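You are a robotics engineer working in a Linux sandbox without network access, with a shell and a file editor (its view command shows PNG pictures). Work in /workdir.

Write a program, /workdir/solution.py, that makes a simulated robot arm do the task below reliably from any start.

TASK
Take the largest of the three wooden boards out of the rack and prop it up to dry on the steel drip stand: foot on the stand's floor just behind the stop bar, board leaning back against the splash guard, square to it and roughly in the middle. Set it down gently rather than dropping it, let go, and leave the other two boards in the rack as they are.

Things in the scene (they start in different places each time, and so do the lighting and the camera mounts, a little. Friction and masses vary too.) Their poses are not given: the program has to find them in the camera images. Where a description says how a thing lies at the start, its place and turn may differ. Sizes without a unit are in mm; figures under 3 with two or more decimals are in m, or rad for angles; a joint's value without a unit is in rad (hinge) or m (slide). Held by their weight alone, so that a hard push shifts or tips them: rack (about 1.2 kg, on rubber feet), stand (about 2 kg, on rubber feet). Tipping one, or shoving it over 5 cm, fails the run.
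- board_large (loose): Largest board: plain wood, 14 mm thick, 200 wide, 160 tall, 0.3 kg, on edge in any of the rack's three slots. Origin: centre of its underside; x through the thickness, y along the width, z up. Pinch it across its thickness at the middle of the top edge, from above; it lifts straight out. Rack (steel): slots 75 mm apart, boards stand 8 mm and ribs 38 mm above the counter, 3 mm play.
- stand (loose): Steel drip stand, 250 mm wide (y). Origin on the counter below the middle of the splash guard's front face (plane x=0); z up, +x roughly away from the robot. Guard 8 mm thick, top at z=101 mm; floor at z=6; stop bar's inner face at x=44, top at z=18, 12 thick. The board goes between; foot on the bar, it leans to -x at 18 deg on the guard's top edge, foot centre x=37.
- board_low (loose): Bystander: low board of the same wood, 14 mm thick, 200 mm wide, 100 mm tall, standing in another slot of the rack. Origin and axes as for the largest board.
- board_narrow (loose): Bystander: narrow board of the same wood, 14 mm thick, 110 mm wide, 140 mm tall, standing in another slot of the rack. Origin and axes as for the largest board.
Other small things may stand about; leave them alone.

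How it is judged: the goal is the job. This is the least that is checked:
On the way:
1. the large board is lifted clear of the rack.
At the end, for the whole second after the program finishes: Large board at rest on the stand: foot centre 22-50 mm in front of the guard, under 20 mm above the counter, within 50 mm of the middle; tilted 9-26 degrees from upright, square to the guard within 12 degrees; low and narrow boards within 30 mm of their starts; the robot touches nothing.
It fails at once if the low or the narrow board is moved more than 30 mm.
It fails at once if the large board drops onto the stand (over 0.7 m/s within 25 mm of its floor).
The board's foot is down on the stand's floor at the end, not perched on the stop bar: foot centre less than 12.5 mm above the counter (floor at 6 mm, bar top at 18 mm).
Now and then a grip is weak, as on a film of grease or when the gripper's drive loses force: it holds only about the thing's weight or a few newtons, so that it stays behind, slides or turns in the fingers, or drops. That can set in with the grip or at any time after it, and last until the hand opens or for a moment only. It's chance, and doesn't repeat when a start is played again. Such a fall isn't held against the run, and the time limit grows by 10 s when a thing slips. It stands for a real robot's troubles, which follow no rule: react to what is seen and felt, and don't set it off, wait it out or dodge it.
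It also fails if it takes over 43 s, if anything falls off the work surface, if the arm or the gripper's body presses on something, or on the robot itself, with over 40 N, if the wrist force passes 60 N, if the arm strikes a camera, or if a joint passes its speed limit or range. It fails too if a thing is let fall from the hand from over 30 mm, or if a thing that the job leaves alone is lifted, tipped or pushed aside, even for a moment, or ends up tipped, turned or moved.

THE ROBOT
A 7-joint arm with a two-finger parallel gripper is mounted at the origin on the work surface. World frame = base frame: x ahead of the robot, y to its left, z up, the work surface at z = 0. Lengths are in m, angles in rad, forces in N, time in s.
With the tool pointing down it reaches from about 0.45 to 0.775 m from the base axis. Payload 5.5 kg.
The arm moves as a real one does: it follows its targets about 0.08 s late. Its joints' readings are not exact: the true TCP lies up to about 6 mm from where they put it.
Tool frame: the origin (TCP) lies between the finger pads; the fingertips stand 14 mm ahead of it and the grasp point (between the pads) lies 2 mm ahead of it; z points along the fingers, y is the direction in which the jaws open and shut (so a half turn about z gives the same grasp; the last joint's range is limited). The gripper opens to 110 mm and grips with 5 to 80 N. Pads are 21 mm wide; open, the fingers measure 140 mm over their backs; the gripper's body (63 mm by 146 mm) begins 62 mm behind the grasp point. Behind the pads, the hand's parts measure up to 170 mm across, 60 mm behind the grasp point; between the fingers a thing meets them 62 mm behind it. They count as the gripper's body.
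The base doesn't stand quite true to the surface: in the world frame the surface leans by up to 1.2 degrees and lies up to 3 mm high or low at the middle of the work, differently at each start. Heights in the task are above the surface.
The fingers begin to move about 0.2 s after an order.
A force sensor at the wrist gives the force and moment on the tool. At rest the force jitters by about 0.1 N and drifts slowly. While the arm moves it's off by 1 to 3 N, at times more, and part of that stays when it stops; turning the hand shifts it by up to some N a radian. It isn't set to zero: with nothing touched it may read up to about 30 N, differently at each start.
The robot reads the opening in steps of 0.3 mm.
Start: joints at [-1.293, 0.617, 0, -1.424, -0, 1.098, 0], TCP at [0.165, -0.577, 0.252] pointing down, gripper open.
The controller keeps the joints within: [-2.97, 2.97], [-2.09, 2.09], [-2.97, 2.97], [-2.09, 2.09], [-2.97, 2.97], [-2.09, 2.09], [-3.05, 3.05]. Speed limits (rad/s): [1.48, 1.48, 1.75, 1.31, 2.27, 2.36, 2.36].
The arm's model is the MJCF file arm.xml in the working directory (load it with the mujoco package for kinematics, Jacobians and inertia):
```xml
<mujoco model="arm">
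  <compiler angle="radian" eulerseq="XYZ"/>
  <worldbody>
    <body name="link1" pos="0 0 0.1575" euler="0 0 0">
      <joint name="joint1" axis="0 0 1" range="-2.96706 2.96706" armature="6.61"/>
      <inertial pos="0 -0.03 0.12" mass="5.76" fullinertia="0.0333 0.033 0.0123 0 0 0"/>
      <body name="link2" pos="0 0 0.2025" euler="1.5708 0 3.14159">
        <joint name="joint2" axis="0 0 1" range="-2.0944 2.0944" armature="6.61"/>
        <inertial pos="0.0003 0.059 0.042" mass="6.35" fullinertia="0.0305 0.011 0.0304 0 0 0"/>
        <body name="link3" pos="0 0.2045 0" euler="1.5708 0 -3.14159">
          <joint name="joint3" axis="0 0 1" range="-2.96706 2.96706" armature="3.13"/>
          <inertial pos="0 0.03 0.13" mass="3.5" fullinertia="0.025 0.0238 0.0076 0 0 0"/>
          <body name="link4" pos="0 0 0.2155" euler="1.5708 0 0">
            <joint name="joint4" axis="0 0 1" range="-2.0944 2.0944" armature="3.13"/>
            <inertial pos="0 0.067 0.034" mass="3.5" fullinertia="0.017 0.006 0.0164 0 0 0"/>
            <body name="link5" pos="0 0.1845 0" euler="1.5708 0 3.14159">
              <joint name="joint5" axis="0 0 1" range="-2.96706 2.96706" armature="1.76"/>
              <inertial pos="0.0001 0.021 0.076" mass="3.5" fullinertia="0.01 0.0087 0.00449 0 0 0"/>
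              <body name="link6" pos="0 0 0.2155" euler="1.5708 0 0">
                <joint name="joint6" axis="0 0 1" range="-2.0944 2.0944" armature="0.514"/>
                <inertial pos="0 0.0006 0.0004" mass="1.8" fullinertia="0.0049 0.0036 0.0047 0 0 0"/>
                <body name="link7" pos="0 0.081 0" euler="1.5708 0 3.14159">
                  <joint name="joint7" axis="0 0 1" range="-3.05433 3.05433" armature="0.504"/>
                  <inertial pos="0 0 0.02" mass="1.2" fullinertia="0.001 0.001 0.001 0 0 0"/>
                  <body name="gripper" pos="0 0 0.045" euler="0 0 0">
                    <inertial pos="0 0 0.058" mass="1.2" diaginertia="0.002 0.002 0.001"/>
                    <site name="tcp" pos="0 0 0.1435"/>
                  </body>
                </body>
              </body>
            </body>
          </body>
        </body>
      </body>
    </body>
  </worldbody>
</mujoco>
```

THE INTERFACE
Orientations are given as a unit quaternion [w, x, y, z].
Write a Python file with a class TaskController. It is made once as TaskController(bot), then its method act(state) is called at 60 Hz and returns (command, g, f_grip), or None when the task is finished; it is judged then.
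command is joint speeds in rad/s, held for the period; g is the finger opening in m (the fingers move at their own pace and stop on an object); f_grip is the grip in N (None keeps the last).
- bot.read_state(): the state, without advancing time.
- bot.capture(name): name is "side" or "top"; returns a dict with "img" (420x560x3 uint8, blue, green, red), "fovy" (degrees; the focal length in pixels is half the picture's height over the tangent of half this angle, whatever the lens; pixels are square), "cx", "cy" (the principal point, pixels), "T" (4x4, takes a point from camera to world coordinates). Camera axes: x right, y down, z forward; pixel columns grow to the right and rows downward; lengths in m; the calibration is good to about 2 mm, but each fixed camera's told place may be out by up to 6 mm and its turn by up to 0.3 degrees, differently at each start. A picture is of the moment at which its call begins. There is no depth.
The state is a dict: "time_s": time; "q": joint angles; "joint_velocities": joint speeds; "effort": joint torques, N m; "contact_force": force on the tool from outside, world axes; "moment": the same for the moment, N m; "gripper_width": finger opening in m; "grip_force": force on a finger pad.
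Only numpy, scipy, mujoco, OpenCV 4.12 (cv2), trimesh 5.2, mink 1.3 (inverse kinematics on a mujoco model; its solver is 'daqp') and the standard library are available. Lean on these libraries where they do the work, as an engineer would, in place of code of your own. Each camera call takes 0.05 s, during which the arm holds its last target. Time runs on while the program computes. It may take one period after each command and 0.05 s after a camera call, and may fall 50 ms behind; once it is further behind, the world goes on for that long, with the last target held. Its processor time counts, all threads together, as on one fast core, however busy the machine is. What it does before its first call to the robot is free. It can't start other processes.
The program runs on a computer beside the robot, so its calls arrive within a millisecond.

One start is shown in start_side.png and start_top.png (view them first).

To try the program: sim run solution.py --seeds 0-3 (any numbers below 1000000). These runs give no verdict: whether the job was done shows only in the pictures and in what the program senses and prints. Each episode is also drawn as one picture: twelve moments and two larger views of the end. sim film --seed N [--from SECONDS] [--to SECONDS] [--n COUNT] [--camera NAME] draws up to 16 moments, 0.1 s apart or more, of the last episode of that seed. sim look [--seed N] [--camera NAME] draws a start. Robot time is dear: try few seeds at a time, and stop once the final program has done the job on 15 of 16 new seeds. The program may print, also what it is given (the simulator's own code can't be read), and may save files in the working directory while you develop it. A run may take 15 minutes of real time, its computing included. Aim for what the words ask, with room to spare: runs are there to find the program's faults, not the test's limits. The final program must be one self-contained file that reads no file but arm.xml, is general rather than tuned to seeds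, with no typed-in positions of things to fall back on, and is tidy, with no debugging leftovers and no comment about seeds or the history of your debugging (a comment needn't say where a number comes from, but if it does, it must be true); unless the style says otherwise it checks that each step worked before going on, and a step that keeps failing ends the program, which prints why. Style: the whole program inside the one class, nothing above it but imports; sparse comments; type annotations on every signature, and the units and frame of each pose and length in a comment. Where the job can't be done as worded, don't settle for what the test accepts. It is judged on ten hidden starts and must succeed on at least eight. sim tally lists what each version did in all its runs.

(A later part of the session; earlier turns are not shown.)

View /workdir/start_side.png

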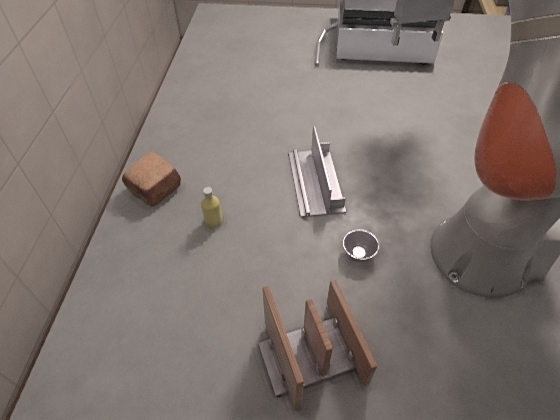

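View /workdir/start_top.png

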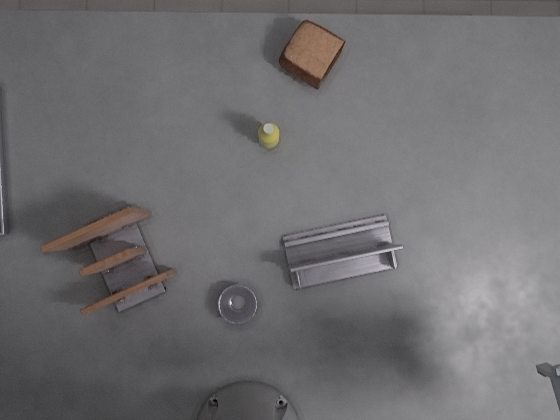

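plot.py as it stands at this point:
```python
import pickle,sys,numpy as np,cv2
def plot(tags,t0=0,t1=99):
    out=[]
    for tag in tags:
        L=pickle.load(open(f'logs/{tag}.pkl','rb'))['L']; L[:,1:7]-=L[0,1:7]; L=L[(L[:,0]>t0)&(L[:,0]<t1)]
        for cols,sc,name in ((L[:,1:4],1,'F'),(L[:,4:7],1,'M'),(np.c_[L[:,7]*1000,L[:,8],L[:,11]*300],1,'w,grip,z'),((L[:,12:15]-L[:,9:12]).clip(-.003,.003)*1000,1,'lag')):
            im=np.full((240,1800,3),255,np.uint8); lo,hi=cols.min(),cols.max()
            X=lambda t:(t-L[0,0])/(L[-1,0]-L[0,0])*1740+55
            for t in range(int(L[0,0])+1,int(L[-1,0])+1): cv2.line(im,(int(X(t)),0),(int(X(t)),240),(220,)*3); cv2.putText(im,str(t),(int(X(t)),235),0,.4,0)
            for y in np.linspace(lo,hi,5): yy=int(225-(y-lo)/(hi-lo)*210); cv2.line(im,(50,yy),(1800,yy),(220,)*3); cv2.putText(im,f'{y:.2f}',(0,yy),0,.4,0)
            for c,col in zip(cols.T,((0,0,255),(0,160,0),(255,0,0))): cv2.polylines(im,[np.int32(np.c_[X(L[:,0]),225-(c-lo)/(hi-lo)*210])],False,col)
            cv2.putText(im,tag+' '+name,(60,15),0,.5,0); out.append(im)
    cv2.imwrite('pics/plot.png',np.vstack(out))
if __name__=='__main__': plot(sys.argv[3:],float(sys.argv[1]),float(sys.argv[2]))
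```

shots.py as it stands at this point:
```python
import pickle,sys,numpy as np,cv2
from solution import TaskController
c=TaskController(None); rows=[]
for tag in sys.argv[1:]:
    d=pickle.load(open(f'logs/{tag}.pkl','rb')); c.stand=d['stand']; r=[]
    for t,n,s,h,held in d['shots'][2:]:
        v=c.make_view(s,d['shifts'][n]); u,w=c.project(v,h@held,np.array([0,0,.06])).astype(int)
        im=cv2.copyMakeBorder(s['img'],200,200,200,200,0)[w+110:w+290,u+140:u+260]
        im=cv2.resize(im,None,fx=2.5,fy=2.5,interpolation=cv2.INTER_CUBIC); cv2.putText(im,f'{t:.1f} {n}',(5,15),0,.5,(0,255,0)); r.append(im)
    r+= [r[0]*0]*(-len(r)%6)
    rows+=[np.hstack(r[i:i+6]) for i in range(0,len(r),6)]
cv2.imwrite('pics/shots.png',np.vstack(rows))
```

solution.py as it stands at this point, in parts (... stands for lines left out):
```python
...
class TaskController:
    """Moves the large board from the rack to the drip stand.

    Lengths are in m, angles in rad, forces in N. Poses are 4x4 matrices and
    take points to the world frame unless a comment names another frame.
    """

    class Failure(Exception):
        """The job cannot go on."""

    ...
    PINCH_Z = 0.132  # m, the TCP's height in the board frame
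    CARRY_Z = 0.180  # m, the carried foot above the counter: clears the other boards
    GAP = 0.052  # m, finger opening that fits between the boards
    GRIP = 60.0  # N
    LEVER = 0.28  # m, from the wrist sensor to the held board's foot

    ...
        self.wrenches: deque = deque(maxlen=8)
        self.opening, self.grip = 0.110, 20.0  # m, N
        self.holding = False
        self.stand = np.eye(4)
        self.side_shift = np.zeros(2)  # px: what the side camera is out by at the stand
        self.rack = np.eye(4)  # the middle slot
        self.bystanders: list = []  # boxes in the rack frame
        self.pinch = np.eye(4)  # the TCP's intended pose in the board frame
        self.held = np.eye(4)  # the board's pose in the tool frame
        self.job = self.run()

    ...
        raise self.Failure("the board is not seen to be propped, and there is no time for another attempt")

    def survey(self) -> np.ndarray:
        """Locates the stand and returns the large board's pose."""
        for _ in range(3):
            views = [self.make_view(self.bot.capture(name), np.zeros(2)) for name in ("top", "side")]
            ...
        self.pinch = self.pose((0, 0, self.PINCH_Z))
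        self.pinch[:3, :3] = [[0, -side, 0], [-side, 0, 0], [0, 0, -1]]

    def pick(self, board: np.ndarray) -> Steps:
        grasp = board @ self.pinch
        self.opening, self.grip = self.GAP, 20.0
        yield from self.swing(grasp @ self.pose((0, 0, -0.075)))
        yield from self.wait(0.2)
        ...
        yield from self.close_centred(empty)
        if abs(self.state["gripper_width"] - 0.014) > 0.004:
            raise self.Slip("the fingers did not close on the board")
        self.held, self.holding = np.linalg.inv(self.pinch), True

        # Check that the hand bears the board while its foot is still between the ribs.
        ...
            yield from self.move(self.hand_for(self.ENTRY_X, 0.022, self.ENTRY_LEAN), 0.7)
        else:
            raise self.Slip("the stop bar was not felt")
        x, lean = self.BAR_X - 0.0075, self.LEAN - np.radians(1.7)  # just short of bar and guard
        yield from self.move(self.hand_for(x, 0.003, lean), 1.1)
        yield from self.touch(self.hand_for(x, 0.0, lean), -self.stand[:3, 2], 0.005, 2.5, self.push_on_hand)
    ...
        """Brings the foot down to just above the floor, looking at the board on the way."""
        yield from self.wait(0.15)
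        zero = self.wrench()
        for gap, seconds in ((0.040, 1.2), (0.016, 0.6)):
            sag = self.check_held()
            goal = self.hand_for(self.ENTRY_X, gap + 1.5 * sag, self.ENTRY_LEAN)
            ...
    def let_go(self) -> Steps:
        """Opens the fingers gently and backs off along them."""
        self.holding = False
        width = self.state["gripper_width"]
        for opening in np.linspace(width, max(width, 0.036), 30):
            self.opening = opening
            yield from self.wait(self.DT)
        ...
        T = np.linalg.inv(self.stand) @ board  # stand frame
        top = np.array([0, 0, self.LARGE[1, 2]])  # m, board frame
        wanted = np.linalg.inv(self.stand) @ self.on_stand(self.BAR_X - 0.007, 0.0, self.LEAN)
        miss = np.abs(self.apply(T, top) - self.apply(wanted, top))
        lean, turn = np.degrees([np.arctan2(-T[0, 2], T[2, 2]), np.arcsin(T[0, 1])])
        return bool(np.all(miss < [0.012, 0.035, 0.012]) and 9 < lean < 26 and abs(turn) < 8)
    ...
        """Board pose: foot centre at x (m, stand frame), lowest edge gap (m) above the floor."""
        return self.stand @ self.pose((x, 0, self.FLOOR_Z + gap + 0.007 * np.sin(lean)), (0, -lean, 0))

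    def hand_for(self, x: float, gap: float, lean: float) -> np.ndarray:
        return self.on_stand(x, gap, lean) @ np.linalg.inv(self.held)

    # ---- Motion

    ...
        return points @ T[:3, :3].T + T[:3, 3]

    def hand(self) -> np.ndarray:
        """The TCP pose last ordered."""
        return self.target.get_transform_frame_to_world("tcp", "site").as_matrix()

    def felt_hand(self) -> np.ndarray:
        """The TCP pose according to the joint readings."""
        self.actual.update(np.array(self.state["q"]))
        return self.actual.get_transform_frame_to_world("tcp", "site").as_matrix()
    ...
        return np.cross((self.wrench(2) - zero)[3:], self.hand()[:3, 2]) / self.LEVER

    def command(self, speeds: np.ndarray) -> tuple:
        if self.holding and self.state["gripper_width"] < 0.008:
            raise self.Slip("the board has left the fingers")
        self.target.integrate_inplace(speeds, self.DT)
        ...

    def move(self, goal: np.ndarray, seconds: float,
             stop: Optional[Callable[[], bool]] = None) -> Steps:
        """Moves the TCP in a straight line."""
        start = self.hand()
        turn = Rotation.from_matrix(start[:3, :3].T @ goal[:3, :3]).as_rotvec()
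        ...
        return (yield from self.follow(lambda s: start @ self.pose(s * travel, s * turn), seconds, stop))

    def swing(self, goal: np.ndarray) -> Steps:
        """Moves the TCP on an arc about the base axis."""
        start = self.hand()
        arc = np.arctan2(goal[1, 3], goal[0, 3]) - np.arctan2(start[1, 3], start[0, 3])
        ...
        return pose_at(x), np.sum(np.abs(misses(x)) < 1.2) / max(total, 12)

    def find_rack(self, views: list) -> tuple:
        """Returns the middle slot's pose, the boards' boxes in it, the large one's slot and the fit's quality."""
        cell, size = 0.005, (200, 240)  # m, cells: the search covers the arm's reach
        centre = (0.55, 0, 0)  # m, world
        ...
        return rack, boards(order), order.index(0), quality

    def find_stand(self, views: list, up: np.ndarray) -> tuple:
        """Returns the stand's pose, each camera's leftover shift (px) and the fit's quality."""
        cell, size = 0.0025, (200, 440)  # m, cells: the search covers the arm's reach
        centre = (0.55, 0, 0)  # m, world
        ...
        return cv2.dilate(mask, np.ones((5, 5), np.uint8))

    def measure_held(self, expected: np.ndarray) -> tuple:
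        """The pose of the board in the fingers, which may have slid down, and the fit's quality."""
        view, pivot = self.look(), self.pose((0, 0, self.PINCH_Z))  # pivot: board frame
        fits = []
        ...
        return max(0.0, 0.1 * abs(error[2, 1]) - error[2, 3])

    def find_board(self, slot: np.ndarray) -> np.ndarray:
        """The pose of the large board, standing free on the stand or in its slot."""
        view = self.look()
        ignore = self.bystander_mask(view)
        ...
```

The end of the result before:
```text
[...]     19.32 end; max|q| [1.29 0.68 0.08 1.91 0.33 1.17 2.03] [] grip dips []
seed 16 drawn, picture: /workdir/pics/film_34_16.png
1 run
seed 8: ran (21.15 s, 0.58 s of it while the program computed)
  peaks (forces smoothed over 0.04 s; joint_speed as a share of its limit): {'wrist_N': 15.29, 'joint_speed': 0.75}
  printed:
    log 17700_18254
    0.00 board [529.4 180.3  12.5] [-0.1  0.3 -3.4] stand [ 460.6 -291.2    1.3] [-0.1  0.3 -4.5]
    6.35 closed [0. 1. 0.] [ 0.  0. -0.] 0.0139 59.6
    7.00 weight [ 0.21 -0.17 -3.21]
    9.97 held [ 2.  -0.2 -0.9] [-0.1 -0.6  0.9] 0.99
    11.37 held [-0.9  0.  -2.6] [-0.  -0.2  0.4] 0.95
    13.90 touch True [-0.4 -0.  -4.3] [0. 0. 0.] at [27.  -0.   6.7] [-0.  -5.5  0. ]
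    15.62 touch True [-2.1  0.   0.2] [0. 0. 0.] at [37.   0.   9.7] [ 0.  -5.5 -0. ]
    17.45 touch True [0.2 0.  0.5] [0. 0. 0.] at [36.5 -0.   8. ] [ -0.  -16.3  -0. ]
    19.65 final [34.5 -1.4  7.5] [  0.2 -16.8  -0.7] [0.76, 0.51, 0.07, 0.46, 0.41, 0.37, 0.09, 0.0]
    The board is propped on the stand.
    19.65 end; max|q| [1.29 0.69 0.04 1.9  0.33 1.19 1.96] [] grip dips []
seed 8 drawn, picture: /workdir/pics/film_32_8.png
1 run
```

View /workdir/pics/film_31_15.png

```bash
cd /workdir; python plot.py 5 41 17700_18250 17701_18260;  python shots.py 17700_18250 17700_18255 17700_18254
```

View /workdir/pics/plot.png

View /workdir/pics/shots.png

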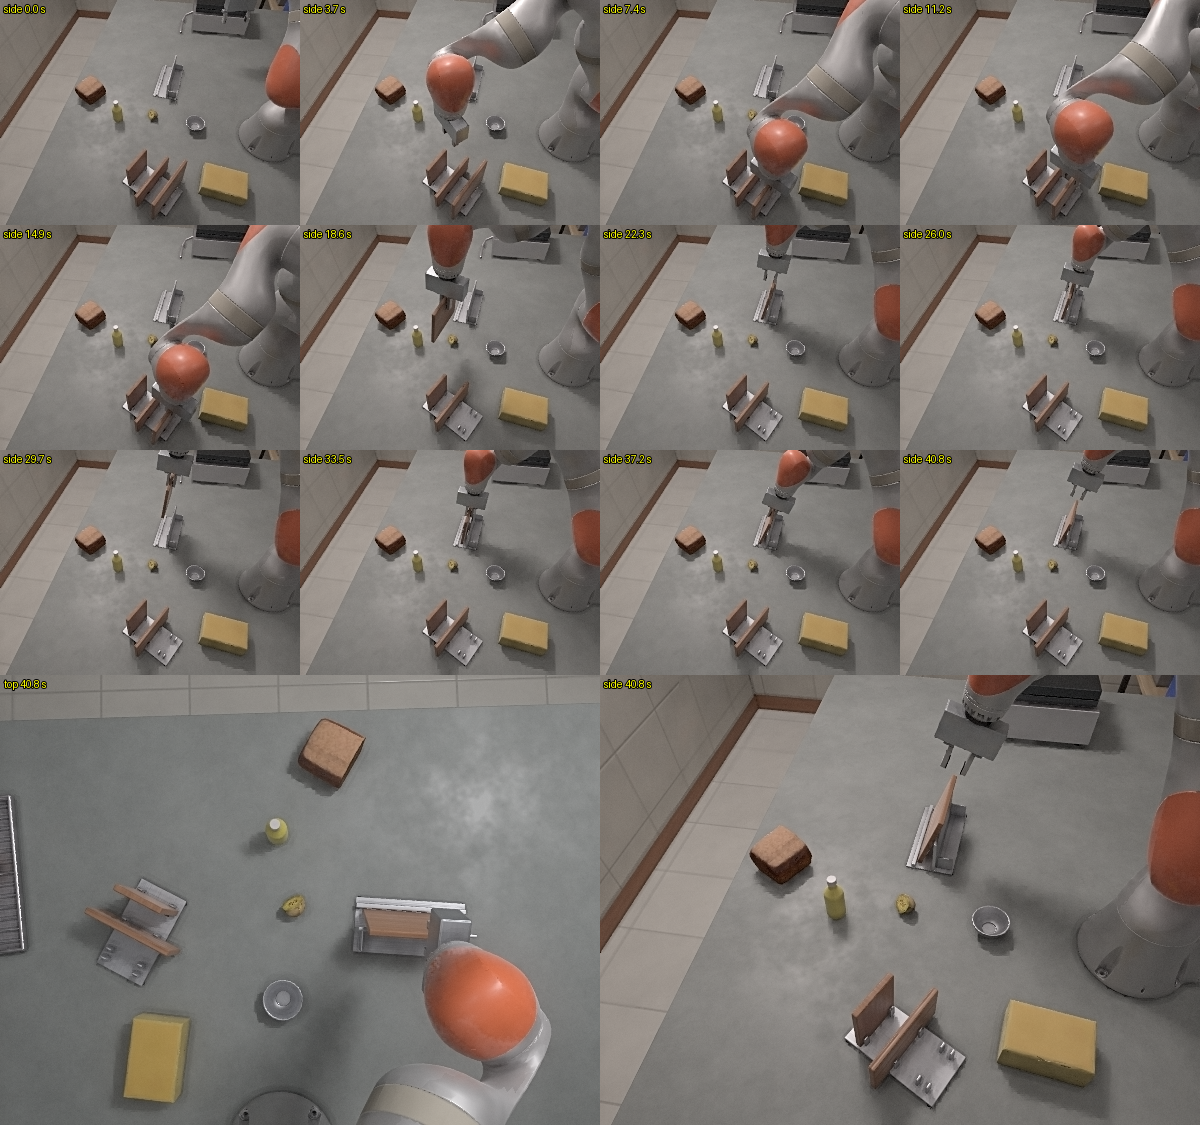

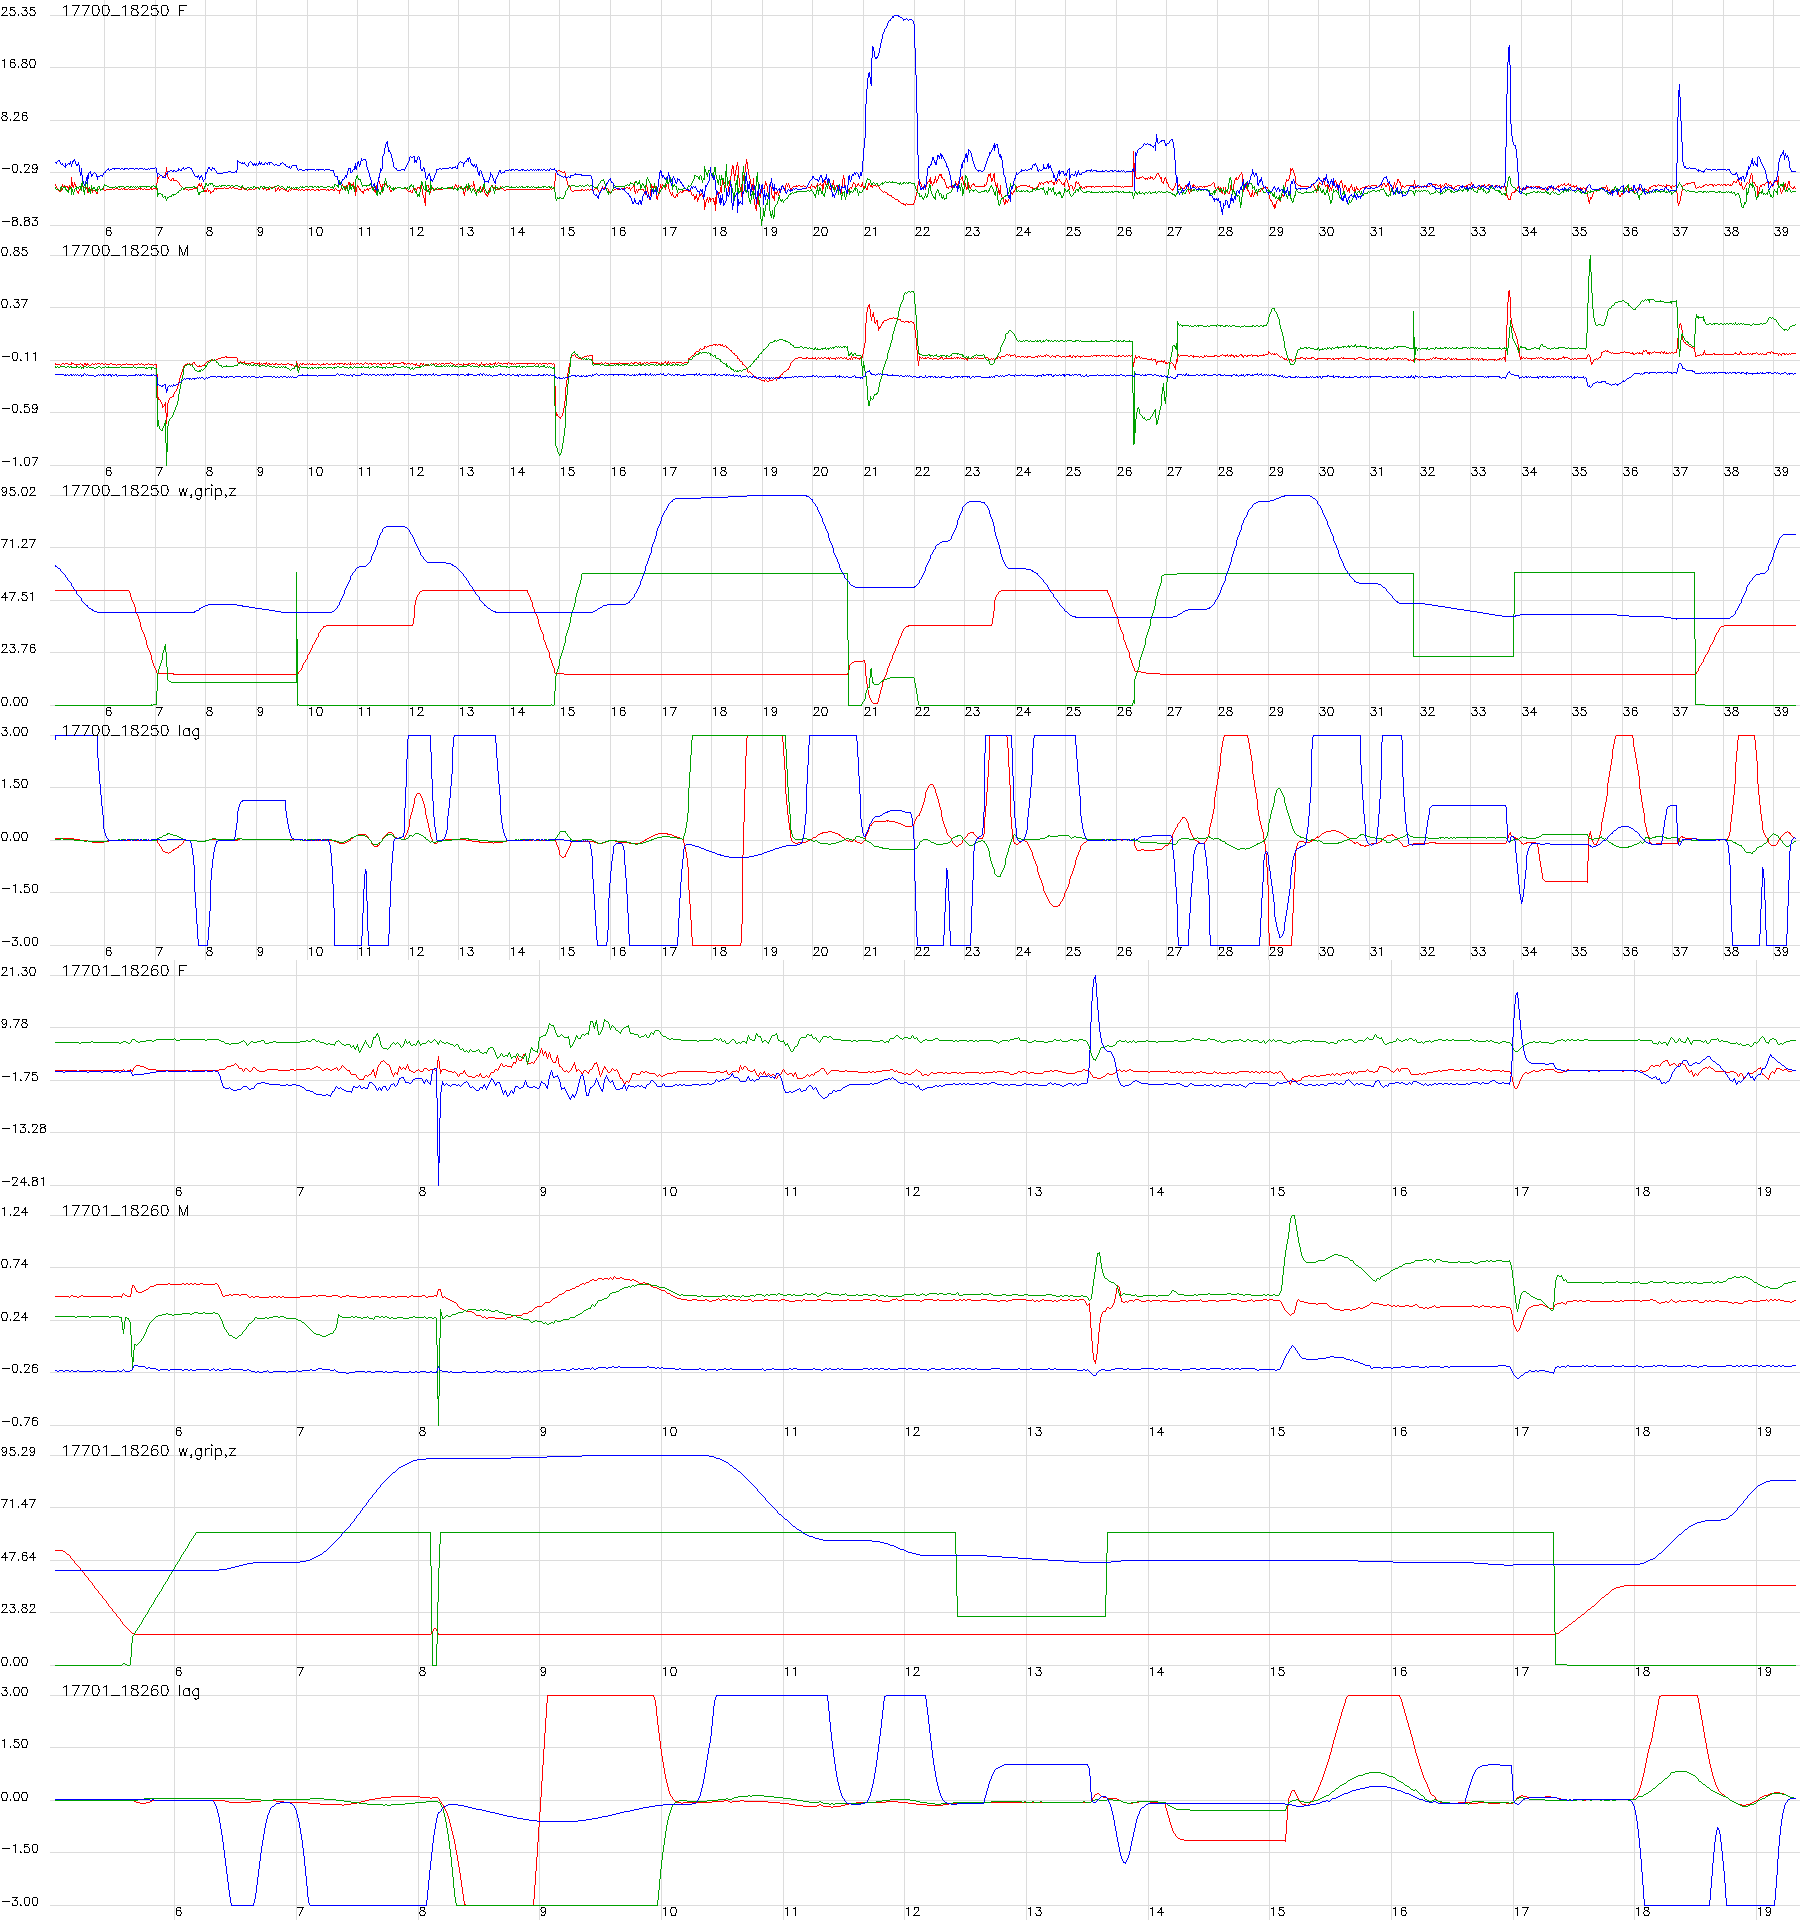

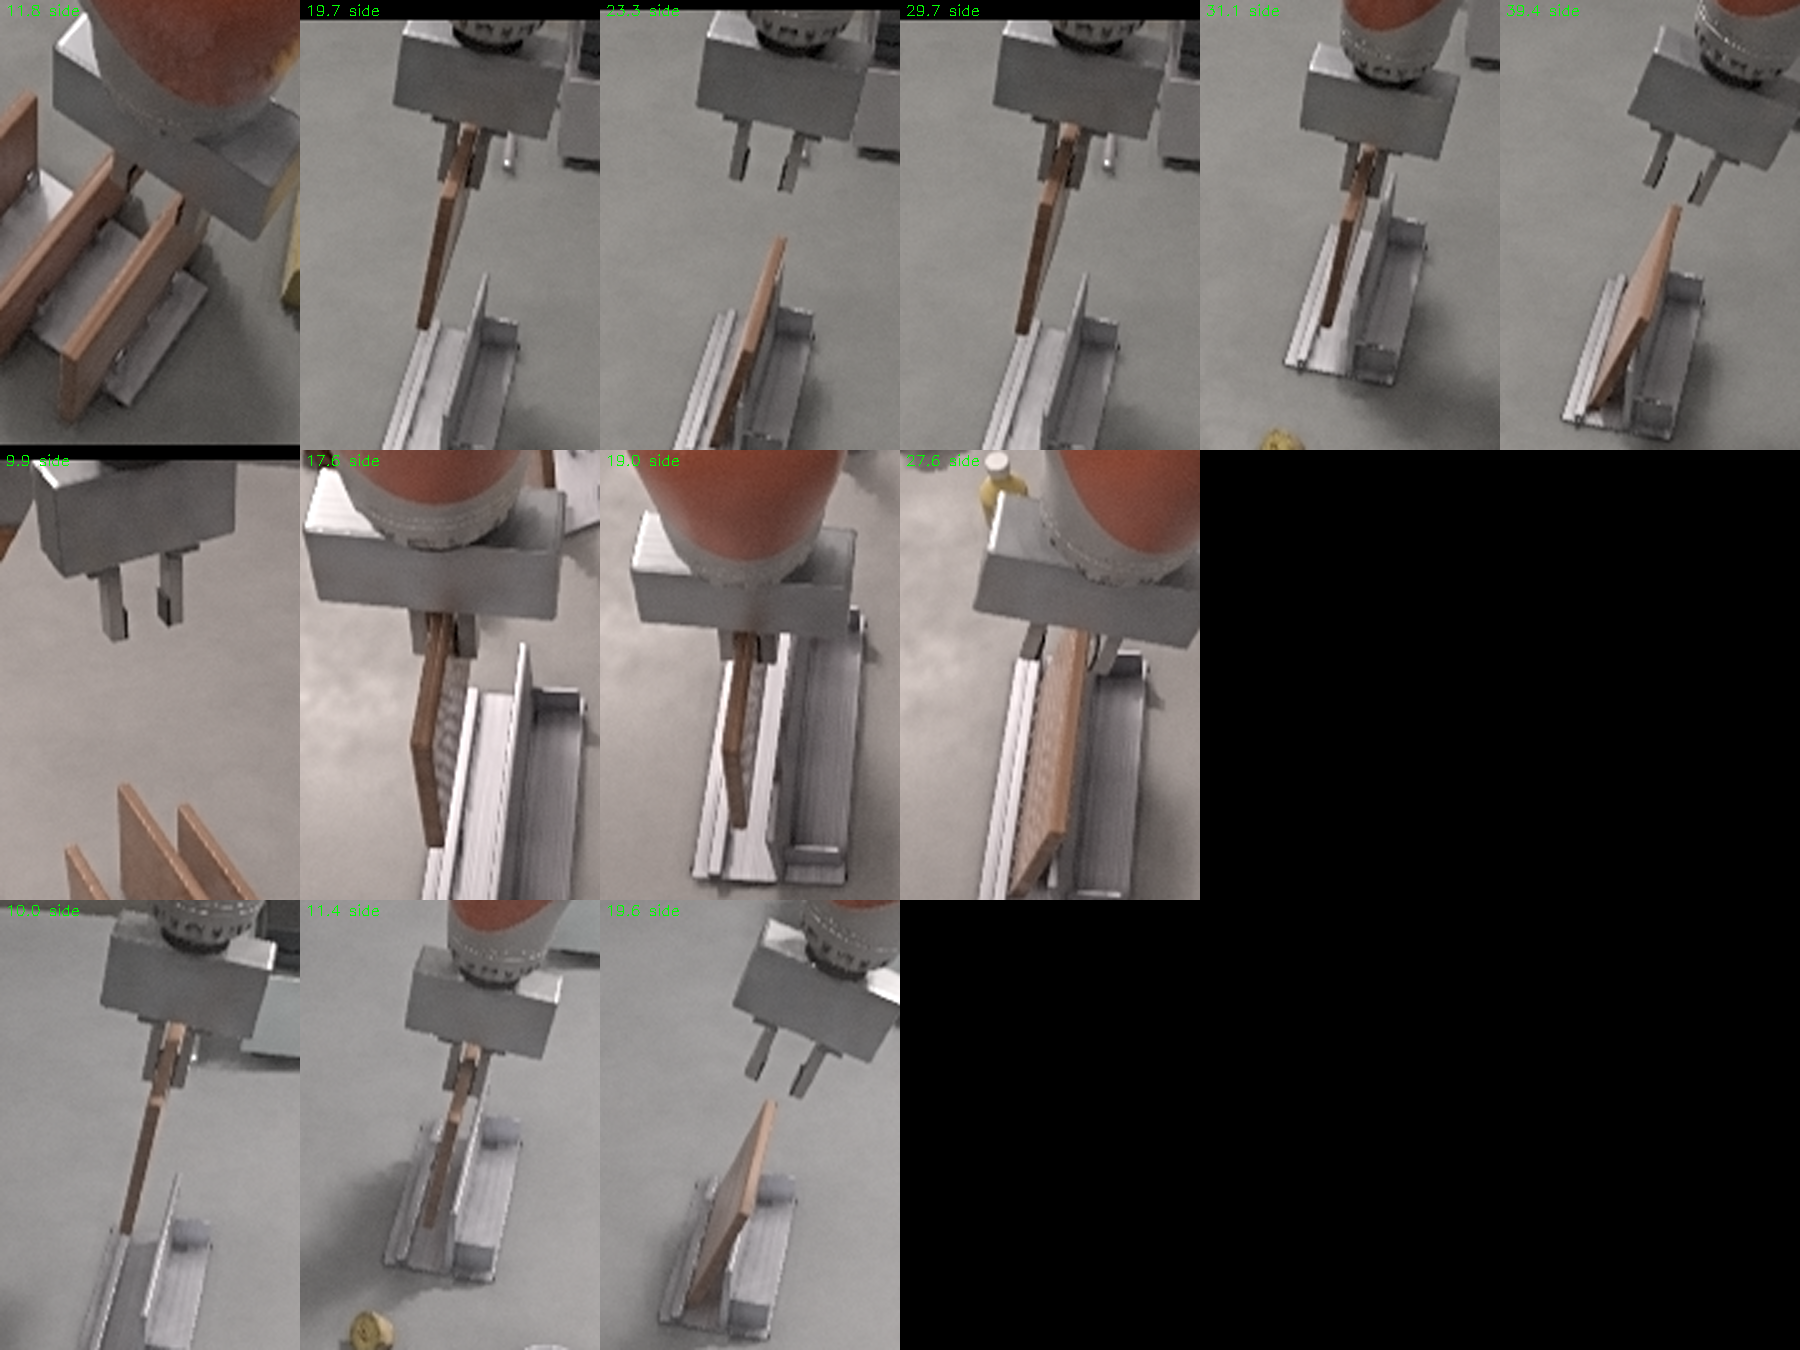

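```bash
cd /workdir; cat > e9.py <<'E'
exec(open('ed2.py').read())
rep('''        width = self.state["gripper_width"]
        for opening''','''        width = self.state["gripper_width"]  # m
        if width < self.EMPTY:  # the fingertips may be resting on the lost board
            yield from self.move(self.pose((0, 0, 0.02)) @ self.hand(), 0.25)
        for opening''')
rep('self.state["gripper_width"] < 0.008','self.state["gripper_width"] < self.EMPTY')
rep("    GRIP = 60.0","    EMPTY = 0.010  # m, an opening below which the fingers hold nothing\n    GRIP = 60.0")
rep('''    Lengths are in m, angles in rad, forces in N. Poses are 4x4 matrices and
    take points to the world frame unless a comment names another frame.
''','''    Lengths are in m, angles in rad, forces in N. Poses are 4x4 matrices and
    take points to the world frame unless a comment names another frame.
    An offset multiplied onto a pose's right is in that pose's own frame (the
    tool's z points along the fingers); one on its left is in the world frame.
''')
rep("        self.stand = np.eye(4)\n","        self.stand = np.eye(4)  # world frame, m\n")
rep("np.eye(4)  # the middle slot","np.eye(4)  # the middle slot, world frame, m")
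rep("# boxes in the rack frame","# boxes, rack frame, m")
rep("intended pose in the board frame","intended pose, board frame, m")
rep("the board's pose in the tool frame","the board's pose, tool frame, m")
rep('''    def pick(self, board: np.ndarray) -> Steps:
''','''    def pick(self, board: np.ndarray) -> Steps:
        """Pinches the board at the given pose (world frame, m) and lifts it to carrying height."""
''')
rep("((0.040, 1.2), (0.016, 0.6)):","((0.040, 1.2), (0.016, 0.6)):  # m above the stand's floor, s")
rep("np.radians(1.7)  # just short of bar and guard","np.radians(1.7)  # m (stand frame), rad: just short of both")
rep('''    def hand_for(self, x: float, gap: float, lean: float) -> np.ndarray:
''','''    def hand_for(self, x: float, gap: float, lean: float) -> np.ndarray:
        """The TCP pose (world frame, m) that puts the held board at on_stand(x, gap, lean)."""
''')
rep('"""The TCP pose last ordered."""','"""The TCP pose last ordered (world frame, m)."""')
rep('"""The TCP pose according to the joint readings."""','"""The TCP pose according to the joint readings (world frame, m)."""')
rep("Moves the TCP in a straight line.","Moves the TCP in a straight line to goal (world frame, m).")
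rep("Moves the TCP on an arc about the base axis.","Moves the TCP on an arc about the base axis to goal (world frame, m).")
rep("returns the large board's pose.","returns the large board's pose (world frame, m).")
rep('''"""The pose of the large board, standing''','''"""The pose (world frame, m) of the large board, standing''')
rep('''"""The pose of the board in the fingers,''','''"""The pose (world frame, m) of the held board,''')
rep("Returns the stand's pose, each","Returns the stand's pose (world frame, m), each")
rep('''"""Returns the middle slot's pose, the boards' boxes in it, the large one's slot and the fit's quality."""''','''"""Returns the middle slot's pose (world frame, m), the boxes in it, the large one's slot and a quality."""''')
rep("self.apply(wanted, top))","self.apply(wanted, top))  # m, stand frame")
rep('''        self.held, self.holding = np.linalg.inv(self.pinch), True''','''        self.held, self.holding = np.linalg.inv(self.pinch), True''')
open('solution.py','w').write(s)
E
python e9.py; sed -n 1,300p solution.py; awk 'length>120' solution.py
cat solution.py wrap.txt > dev.py
(cat dev.py inj.txt; echo "MODE=(lambda z,n:n and z<.11,20)") > injB.py
(cat dev.py; cat <<'E'

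_Log=TaskController
class TaskController(_Log):
    weak=False
    def act(self,s):
        r=super().act(s)
        if r is None: return r
        foot=(self.hand()@self.held)[:3,3]
        if self.holding and foot[2]>.17: self.weak=True
        return (r[0],r[1],5.0) if self.weak and self.holding else r
E
) > injW.py
sim run injB.py --seeds 17 > b.txt & sim run injW.py --seeds 18 > c.txt; wait; cat b.txt c.txt
```

```text
import itertools
from collections import deque
from typing import Any, Callable, Generator, Optional

import cv2
import mink
import mujoco
import numpy as np
from scipy.optimize import least_squares, minimize
from scipy.spatial.transform import Rotation


class TaskController:
    """Moves the large board from the rack to the drip stand.

    Lengths are in m, angles in rad, forces in N. Poses are 4x4 matrices and
    take points to the world frame unless a comment names another frame.
    An offset multiplied onto a pose's right is in that pose's own frame (the
    tool's z points along the fingers); one on its left is in the world frame.
    """

    class Failure(Exception):
        """The job cannot go on."""

    class Slip(Exception):
        """The board is no longer held as it should be."""

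    Steps = Generator[tuple, None, Any]

    DT = 1 / 60  # s
    SPEED_LIMITS = np.array([1.48, 1.48, 1.75, 1.31, 2.27, 2.36, 2.36])  # rad/s
    TIME_LIMIT, SLIP_TIME, ATTEMPT_TIME = 43.0, 10.0, 20.0  # s

    # Boxes as (lower corner, upper corner), m, in each thing's own frame.
    LARGE = np.array([[-0.007, -0.100, 0.0], [0.007, 0.100, 0.160]])
    LOW = np.array([[-0.007, -0.100, 0.0], [0.007, 0.100, 0.100]])
    NARROW = np.array([[-0.007, -0.055, 0.0], [0.007, 0.055, 0.140]])
    # The sizes of the stand's plate and braces were measured in camera pictures.
    STAND = np.array([
        [[-0.057, -0.125, 0.001], [0.068, 0.125, 0.006]],  # floor plate
        [[-0.008, -0.125, 0.006], [0.000, 0.125, 0.101]],  # guard
        [[0.044, -0.125, 0.006], [0.056, 0.125, 0.018]],  # stop bar
        [[-0.054, -0.114, 0.006], [-0.008, -0.108, 0.041]],  # braces
        [[-0.054, 0.108, 0.006], [-0.008, 0.114, 0.041]],
    ])
    HAND = np.array([  # tool frame, with a margin: what can hide the board
        [[-0.018, -0.032, -0.060], [0.018, 0.032, 0.022]],
        [[-0.040, -0.090, -0.160], [0.040, 0.090, -0.050]],
        [[-0.085, -0.085, -0.380], [0.085, 0.085, -0.160]],
    ])
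    FLOOR_Z, BAR_X = 0.006, 0.044  # m, stand frame
    SLOT_PITCH, SLOT_Z = 0.075, 0.008  # m: between slots, and above the counter
    LEAN = np.radians(18)  # of the propped board
    ENTRY_X, ENTRY_LEAN = 0.027, np.radians(5.5)  # m (stand frame), rad: clear of guard and bar

    PINCH_Z = 0.132  # m, the TCP's height in the board frame
    CARRY_Z = 0.180  # m, the carried foot above the counter: clears the other boards
    GAP = 0.052  # m, finger opening that fits between the boards
    EMPTY = 0.010  # m, an opening below which the fingers hold nothing
    GRIP = 60.0  # N
    LEVER = 0.28  # m, from the wrist sensor to the held board's foot

    def __init__(self, bot: Any) -> None:
        cv2.setNumThreads(1)
        self.bot = bot
        model = mujoco.MjModel.from_xml_path("arm.xml")
        self.target = mink.Configuration(model)
        self.actual = mink.Configuration(model)
        self.hand_task = mink.FrameTask("tcp", "site", 1.0, 0.3)
        self.elbow_task = mink.PostureTask(model, cost=[0, 0, 0.005, 0, 0, 0, 0])
        self.elbow_task.set_target(np.zeros(7))
        self.limits = [mink.ConfigurationLimit(model, min_distance_from_limits=0.015)]
        self.state: dict = {}
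        self.wrenches: deque = deque(maxlen=8)
        self.opening, self.grip = 0.110, 20.0  # m, N
        self.holding = False
        self.stand = np.eye(4)  # world frame, m
        self.side_shift = np.zeros(2)  # px: what the side camera is out by at the stand
        self.rack = np.eye(4)  # the middle slot, world frame, m
        self.bystanders: list = []  # boxes, rack frame, m
        self.pinch = np.eye(4)  # the TCP's intended pose, board frame, m
        self.held = np.eye(4)  # the board's pose, tool frame, m
        self.job = self.run()

    def act(self, state: dict) -> Optional[tuple]:
        self.state = state
        self.wrenches.append(np.r_[state["contact_force"], state["moment"]])
        try:
            return next(self.job, None)
        except self.Failure as reason:
            print(f"Stopped: {reason}")
            return None

    # ---- The job

    def run(self) -> Steps:
        self.target.update(np.array(self.state["q"]))
        slot = self.survey()
        self.choose_pinch(slot)
        board, time_limit = slot, self.TIME_LIMIT
        while self.state["time_s"] + self.ATTEMPT_TIME < time_limit:
            placed = False
            try:
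                yield from self.pick(board)
                yield from self.swing(self.hand_for(self.ENTRY_X, self.CARRY_Z, self.ENTRY_LEAN))
                yield from self.set_down()
                placed = True
            except self.Slip as reason:
                print(f"Attempt failed: {reason}")
                time_limit = self.TIME_LIMIT + self.SLIP_TIME
            yield from self.let_go()
            board = self.find_board(slot)
            if placed and self.is_propped(board):
                print("The board is propped on the stand.")
                return
        raise self.Failure("the board is not seen to be propped, and there is no time for another attempt")

    def survey(self) -> np.ndarray:
        """Locates the stand and returns the large board's pose (world frame, m)."""
        for _ in range(3):
            views = [self.make_view(self.bot.capture(name), np.zeros(2)) for name in ("top", "side")]
            self.rack, boards, slot, rack_quality = self.find_rack(views)
            self.stand, shifts, stand_quality = self.find_stand(views, self.rack[:3, 2])
            if rack_quality > 0.45 and stand_quality > 0.38:
                self.side_shift = shifts[1]
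                self.bystanders = boards[:slot] + boards[slot + 1:]
                return self.rack @ self.pose(((slot - 1) * self.SLOT_PITCH, 0, 0))
        raise self.Failure(f"rack or stand not recognised ({rack_quality:.2f}, {stand_quality:.2f})")

    def choose_pinch(self, board: np.ndarray) -> None:
        """Of the two equal pinches, takes the one that turns the last joint less."""
        twists = [np.arctan2(T[1, 3], T[0, 3]) - np.arctan2(T[1, 0], T[0, 0])
                  for T in (board, self.stand)]
        side = 1.0 if twists[0] + 1.5 * twists[1] > 0 else -1.0
        self.pinch = self.pose((0, 0, self.PINCH_Z))
        self.pinch[:3, :3] = [[0, -side, 0], [-side, 0, 0], [0, 0, -1]]

    def pick(self, board: np.ndarray) -> Steps:
        """Pinches the board at the given pose (world frame, m) and lifts it to carrying height."""
        grasp = board @ self.pinch
        self.opening, self.grip = self.GAP, 20.0
        yield from self.swing(grasp @ self.pose((0, 0, -0.075)))
        yield from self.wait(0.2)
        zero = self.wrench()
        if (yield from self.move(grasp, 1.2, lambda: self.push_on_hand(zero)[2] > 10)):
            raise self.Slip("the fingers met something on the way down")
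        yield from self.wait(0.25)
        empty = self.wrench()
        yield from self.close_centred(empty)
        if abs(self.state["gripper_width"] - 0.014) > 0.004:
            raise self.Slip("the fingers did not close on the board")
        self.held, self.holding = np.linalg.inv(self.pinch), True

        # Check that the hand bears the board while its foot is still between the ribs.
        start = self.hand()
        yield from self.move(start @ self.pose((0, 0, -0.012)), 0.45)
        yield from self.wait(0.2)
        if -self.push_on_hand(empty)[2] < 1.3 or self.state["grip_force"] < 0.25 * self.GRIP:
            yield from self.touch(start, start[:3, 2], 0.0, 2.0, self.push_on_hand)
            raise self.Slip("the grip did not hold as the board was lifted")
        top = self.hand()
        top[:3, 3] += board[:3, 2] * (self.CARRY_Z - (top @ self.held)[2, 3])
        yield from self.move(top, 1.2)

    def close_centred(self, zero: np.ndarray) -> Steps:
        """Closes the fingers while giving way sideways, so the rack is not dragged."""
        goal = self.hand()
        jaws = goal[:3, 1].copy()
        self.grip = 8.0
        closed_for = 0.0  # s
        for _ in range(round(3.0 / self.DT)):
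            self.opening = max(0.0, self.opening - 0.07 * self.DT)
            if self.state["gripper_width"] < 0.018:
                closed_for += self.DT
                self.grip = min(self.GRIP, 8.0 + 90.0 * closed_for)
            push = self.push_on_foot(zero) @ jaws
            push -= np.clip(push, -0.3, 0.3)
            goal[:3, 3] += jaws * np.clip(0.003 * push, -0.02, 0.02) * self.DT
            yield self.servo(goal)
            if closed_for > 0.7 and abs(push) < 0.7:
                return

    def set_down(self) -> Steps:
        """Lowers the foot to the floor, brings it up to the bar and leans the board back."""
        yield from self.lower()
        for _ in range(2):
            held = self.held.copy()
            yield from self.find_floor()
            if (yield from self.find_bar()):
                break
            # With no bar in its way, the foot has probably come down on top of it.
            self.held = held @ self.pose((0.008, 0, 0))
            yield from self.move(self.hand_for(self.ENTRY_X, 0.022, self.ENTRY_LEAN), 0.7)
        else:
            raise self.Slip("the stop bar was not felt")
        x, lean = self.BAR_X - 0.0075, self.LEAN - np.radians(1.7)  # m (stand frame), rad: just short of both
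        yield from self.move(self.hand_for(x, 0.003, lean), 1.1)
        yield from self.touch(self.hand_for(x, 0.0, lean), -self.stand[:3, 2], 0.005, 2.5, self.push_on_hand)

    def lower(self) -> Steps:
        """Brings the foot down to just above the floor, looking at the board on the way."""
        yield from self.wait(0.15)
        zero = self.wrench()
        for gap, seconds in ((0.040, 1.2), (0.016, 0.6)):  # m above the stand's floor, s
            sag = self.check_held()
            goal = self.hand_for(self.ENTRY_X, gap + 1.5 * sag, self.ENTRY_LEAN)
            if (yield from self.move(goal, seconds, lambda: self.push_on_hand(zero)[2] > 10)):
                yield from self.move(self.pose((0, 0, 0.015)) @ self.felt_hand(), 0.3)
                return
            yield from self.wait(0.15)

    def find_floor(self) -> Steps:
        seated = self.hand_for(self.ENTRY_X, 0.0, self.ENTRY_LEAN)
        self.grip = 22.0  # light enough for the floor to level a board that has turned in the fingers
        if not (yield from self.touch(seated, -self.stand[:3, 2], 0.018, 9.0, self.push_on_hand)):
            raise self.Failure("the stand's floor was not felt")
        if (self.hand() - seated)[2, 3] > 0.05:
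            raise self.Failure("the board is stuck well above the stand's floor")
        self.grip = self.GRIP

    def find_bar(self) -> Steps:
        yield from self.move(self.hand_for(self.ENTRY_X, 0.003, self.ENTRY_LEAN), 0.25)
        against = self.hand_for(self.BAR_X - 0.007, 0.003, self.ENTRY_LEAN)
        return (yield from self.touch(against, self.stand[:3, 0], 0.010, 1.2, self.push_on_foot))

    def touch(self, expected: np.ndarray, direction: np.ndarray, overrun: float, limit: float,
              load: Callable[[np.ndarray], np.ndarray]) -> Steps:
        """Creeps along a world direction until load resists with limit (N); True if it does.

        Goes at most overrun (m) past the expected TCP pose. On contact, the
        board's place in the hand is corrected by the difference.
        """
        yield from self.wait(0.25)
        zero, goal, resistance = self.wrench(), self.hand(), 0.0
        while (past := (goal - expected)[:3, 3] @ direction) < overrun:
            goal[:3, 3] += direction * (0.012 if resistance < 2.0 else 0.006) * self.DT
            yield self.servo(goal)
            resistance = -load(zero) @ direction
            sliding = past > 0.004 and resistance > 2.5  # a weak grip never builds up the full force
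            if resistance > limit or sliding:
                hand = self.felt_hand()
                self.held[:3, 3] += hand[:3, :3].T @ direction * ((expected - hand)[:3, 3] @ direction)
                goal[:3, 3] += direction * ((hand - goal)[:3, 3] @ direction)
                yield self.servo(goal)
                yield from self.wait(0.1)
                return True
        return False

    def let_go(self) -> Steps:
        """Opens the fingers gently and backs off along them."""
        self.holding = False
        width = self.state["gripper_width"]  # m
        if width < self.EMPTY:  # the fingertips may be resting on the lost board
            yield from self.move(self.pose((0, 0, 0.02)) @ self.hand(), 0.25)
        for opening in np.linspace(width, max(width, 0.036), 30):
            self.opening = opening
            yield from self.wait(self.DT)
        yield from self.wait(0.35)
        if self.state["gripper_width"] < 0.028:
            raise self.Failure("the fingers do not open")
        yield from self.move(self.hand() @ self.pose((0, 0, -0.07)), 0.7)
        yield from self.move(self.pose((0, 0, 0.06)) @ self.hand(), 0.5)
        yield from self.wait(0.15)

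    def is_propped(self, board: np.ndarray) -> bool:
        """Judges mainly by the top edge: the foot was placed by touch, and glare can hide it."""
        T = np.linalg.inv(self.stand) @ board  # stand frame
        top = np.array([0, 0, self.LARGE[1, 2]])  # m, board frame
        wanted = np.linalg.inv(self.stand) @ self.on_stand(self.BAR_X - 0.007, 0.0, self.LEAN)
        miss = np.abs(self.apply(T, top) - self.apply(wanted, top))  # m, stand frame
        lean, turn = np.degrees([np.arctan2(-T[0, 2], T[2, 2]), np.arcsin(T[0, 1])])
        return bool(np.all(miss < [0.012, 0.035, 0.012]) and 9 < lean < 26 and abs(turn) < 8)

    def on_stand(self, x: float, gap: float, lean: float) -> np.ndarray:
        """Board pose: foot centre at x (m, stand frame), lowest edge gap (m) above the floor."""
        return self.stand @ self.pose((x, 0, self.FLOOR_Z + gap + 0.007 * np.sin(lean)), (0, -lean, 0))

    def hand_for(self, x: float, gap: float, lean: float) -> np.ndarray:
        """The TCP pose (world frame, m) that puts the held board at on_stand(x, gap, lean)."""
        return self.on_stand(x, gap, lean) @ np.linalg.inv(self.held)

    # ---- Motion

    @staticmethod
    def pose(place: Any = (0, 0, 0), turn: Any = (0, 0, 0)) -> np.ndarray:
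        """A pose from a translation (m) and a rotation vector (rad)."""
        T = np.eye(4)
        T[:3, :3] = cv2.Rodrigues(np.array(turn, float))[0]
        T[:3, 3] = place
        return T

    @staticmethod
    def apply(T: np.ndarray, points: np.ndarray) -> np.ndarray:
        return points @ T[:3, :3].T + T[:3, 3]

    def hand(self) -> np.ndarray:
        """The TCP pose last ordered (world frame, m)."""
        return self.target.get_transform_frame_to_world("tcp", "site").as_matrix()

    def felt_hand(self) -> np.ndarray:
seed 17: ran (31.57 s, 0.56 s of it while the program computed)
  peaks (forces smoothed over 0.04 s; joint_speed as a share of its limit): {'wrist_N': 36.55, 'joint_speed': 0.75}
  printed:
    log 17891_21222
    0.00 board [604.4 258.2   6.8] [  0.   -0.3 -18.8] stand [ 540.1 -209.3    2. ] [-0.  -0.3  4.1]
    6.46 closed [-0. -1. -0.] [-0. -0. -0.] 0.0139 59.6
    7.11 weight [ 0.08  0.01 -2.9 ]
    9.91 held [-3.4  0.2  2.6] [ 0.1 -0.1 -0.1] 0.96
    10.59 INJECT
    Attempt failed: the board has left the fingers
    17.55 closed [-0.   0.1 -0. ] [-0.  0.  0.] 0.0139 60.0
    18.20 weight [ 0.24  0.08 -2.88]
    20.15 held [-3.5 -0.   5.1] [ 0.   0.  -0.1] 0.97
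    21.55 held [-5.2 -0.   2.9] [-0.   0.   0.2] 0.8
    24.42 touch True [ 0.3 -0.   2.8] [0. 0. 0.] at [27.  -0.   6.7] [-0.  -5.5  0. ]
    26.08 touch True [-1.5 -0.   0.1] [0. 0. 0.] at [37.   0.   9.7] [ 0.  -5.5 -0. ]
    27.95 touch True [0.3 0.  0.9] [0. 0. 0.] at [36.5 -0.   8. ] [ -0.  -16.3  -0. ]
    30.15 final [29.9  0.8  6.1] [  0.2 -14.9  -0.9] [0.69, 0.75, 0.0, 0.74, 0.9, 0.68, 0.0, 0.0, 0.54, 0.0, 0.57, 0.44, 0.54, 0.0, 0.0]
    The board is propped on the stand.
    30.15 end; max|q| [1.29 0.87 0.06 1.81 0.3  1.31 2.32] [] grip dips []
seed 17 drawn, picture: /workdir/pics/film_35_17.png
1 run
seed 18: ran (19.39 s, 0.51 s of it while the program computed)
  peaks (forces smoothed over 0.04 s; joint_speed as a share of its limit): {'wrist_N': 8.22, 'joint_speed': 0.71}
  printed:
    log 17891_21225
    0.00 board [ 466.7 -130.9    7.7] [  0.4   0.2 -10.9] stand [586.1 171.5  -1.5] [0.4 0.1 2.8]
    5.51 closed [ 0.  -0.1 -0. ] [-0.  0.  0.] 0.0139 59.8
    6.16 weight [ 0.03  0.04 -3.36]
    8.64 held [-3.3  0.3  4.3] [ 0.2  0.4 -0.1] 0.82
    10.04 held [-0.8 -2.1 -2.9] [-0.5  0.1  0.1] 0.65
    12.68 touch True [-0.5 -0.  -5. ] [0. 0. 0.] at [27.  -0.   6.7] [ 0.  -5.5 -0. ]
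    14.06 touch True [ 1.9  0.  -0.2] [0. 0. 0.] at [37.  -0.   9.7] [-0.  -5.5  0. ]
    15.84 touch True [-0.  0. -0.] [0. 0. 0.] at [36.5  0.   8. ] [  0.  -16.3   0. ]
    18.04 final [35.3 -6.3  8. ] [  0.1 -19.5  -0.2] [0.89, 0.72, 0.0, 0.8, 0.52, 0.73, 0.0, 0.0]
    The board is propped on the stand.
    18.04 end; max|q| [1.29 0.78 0.1  1.86 0.14 1.14 1.67] [] grip dips [(7.12, 5)]
seed 18 drawn, picture: /workdir/pics/film_36_18.png
1 run
```

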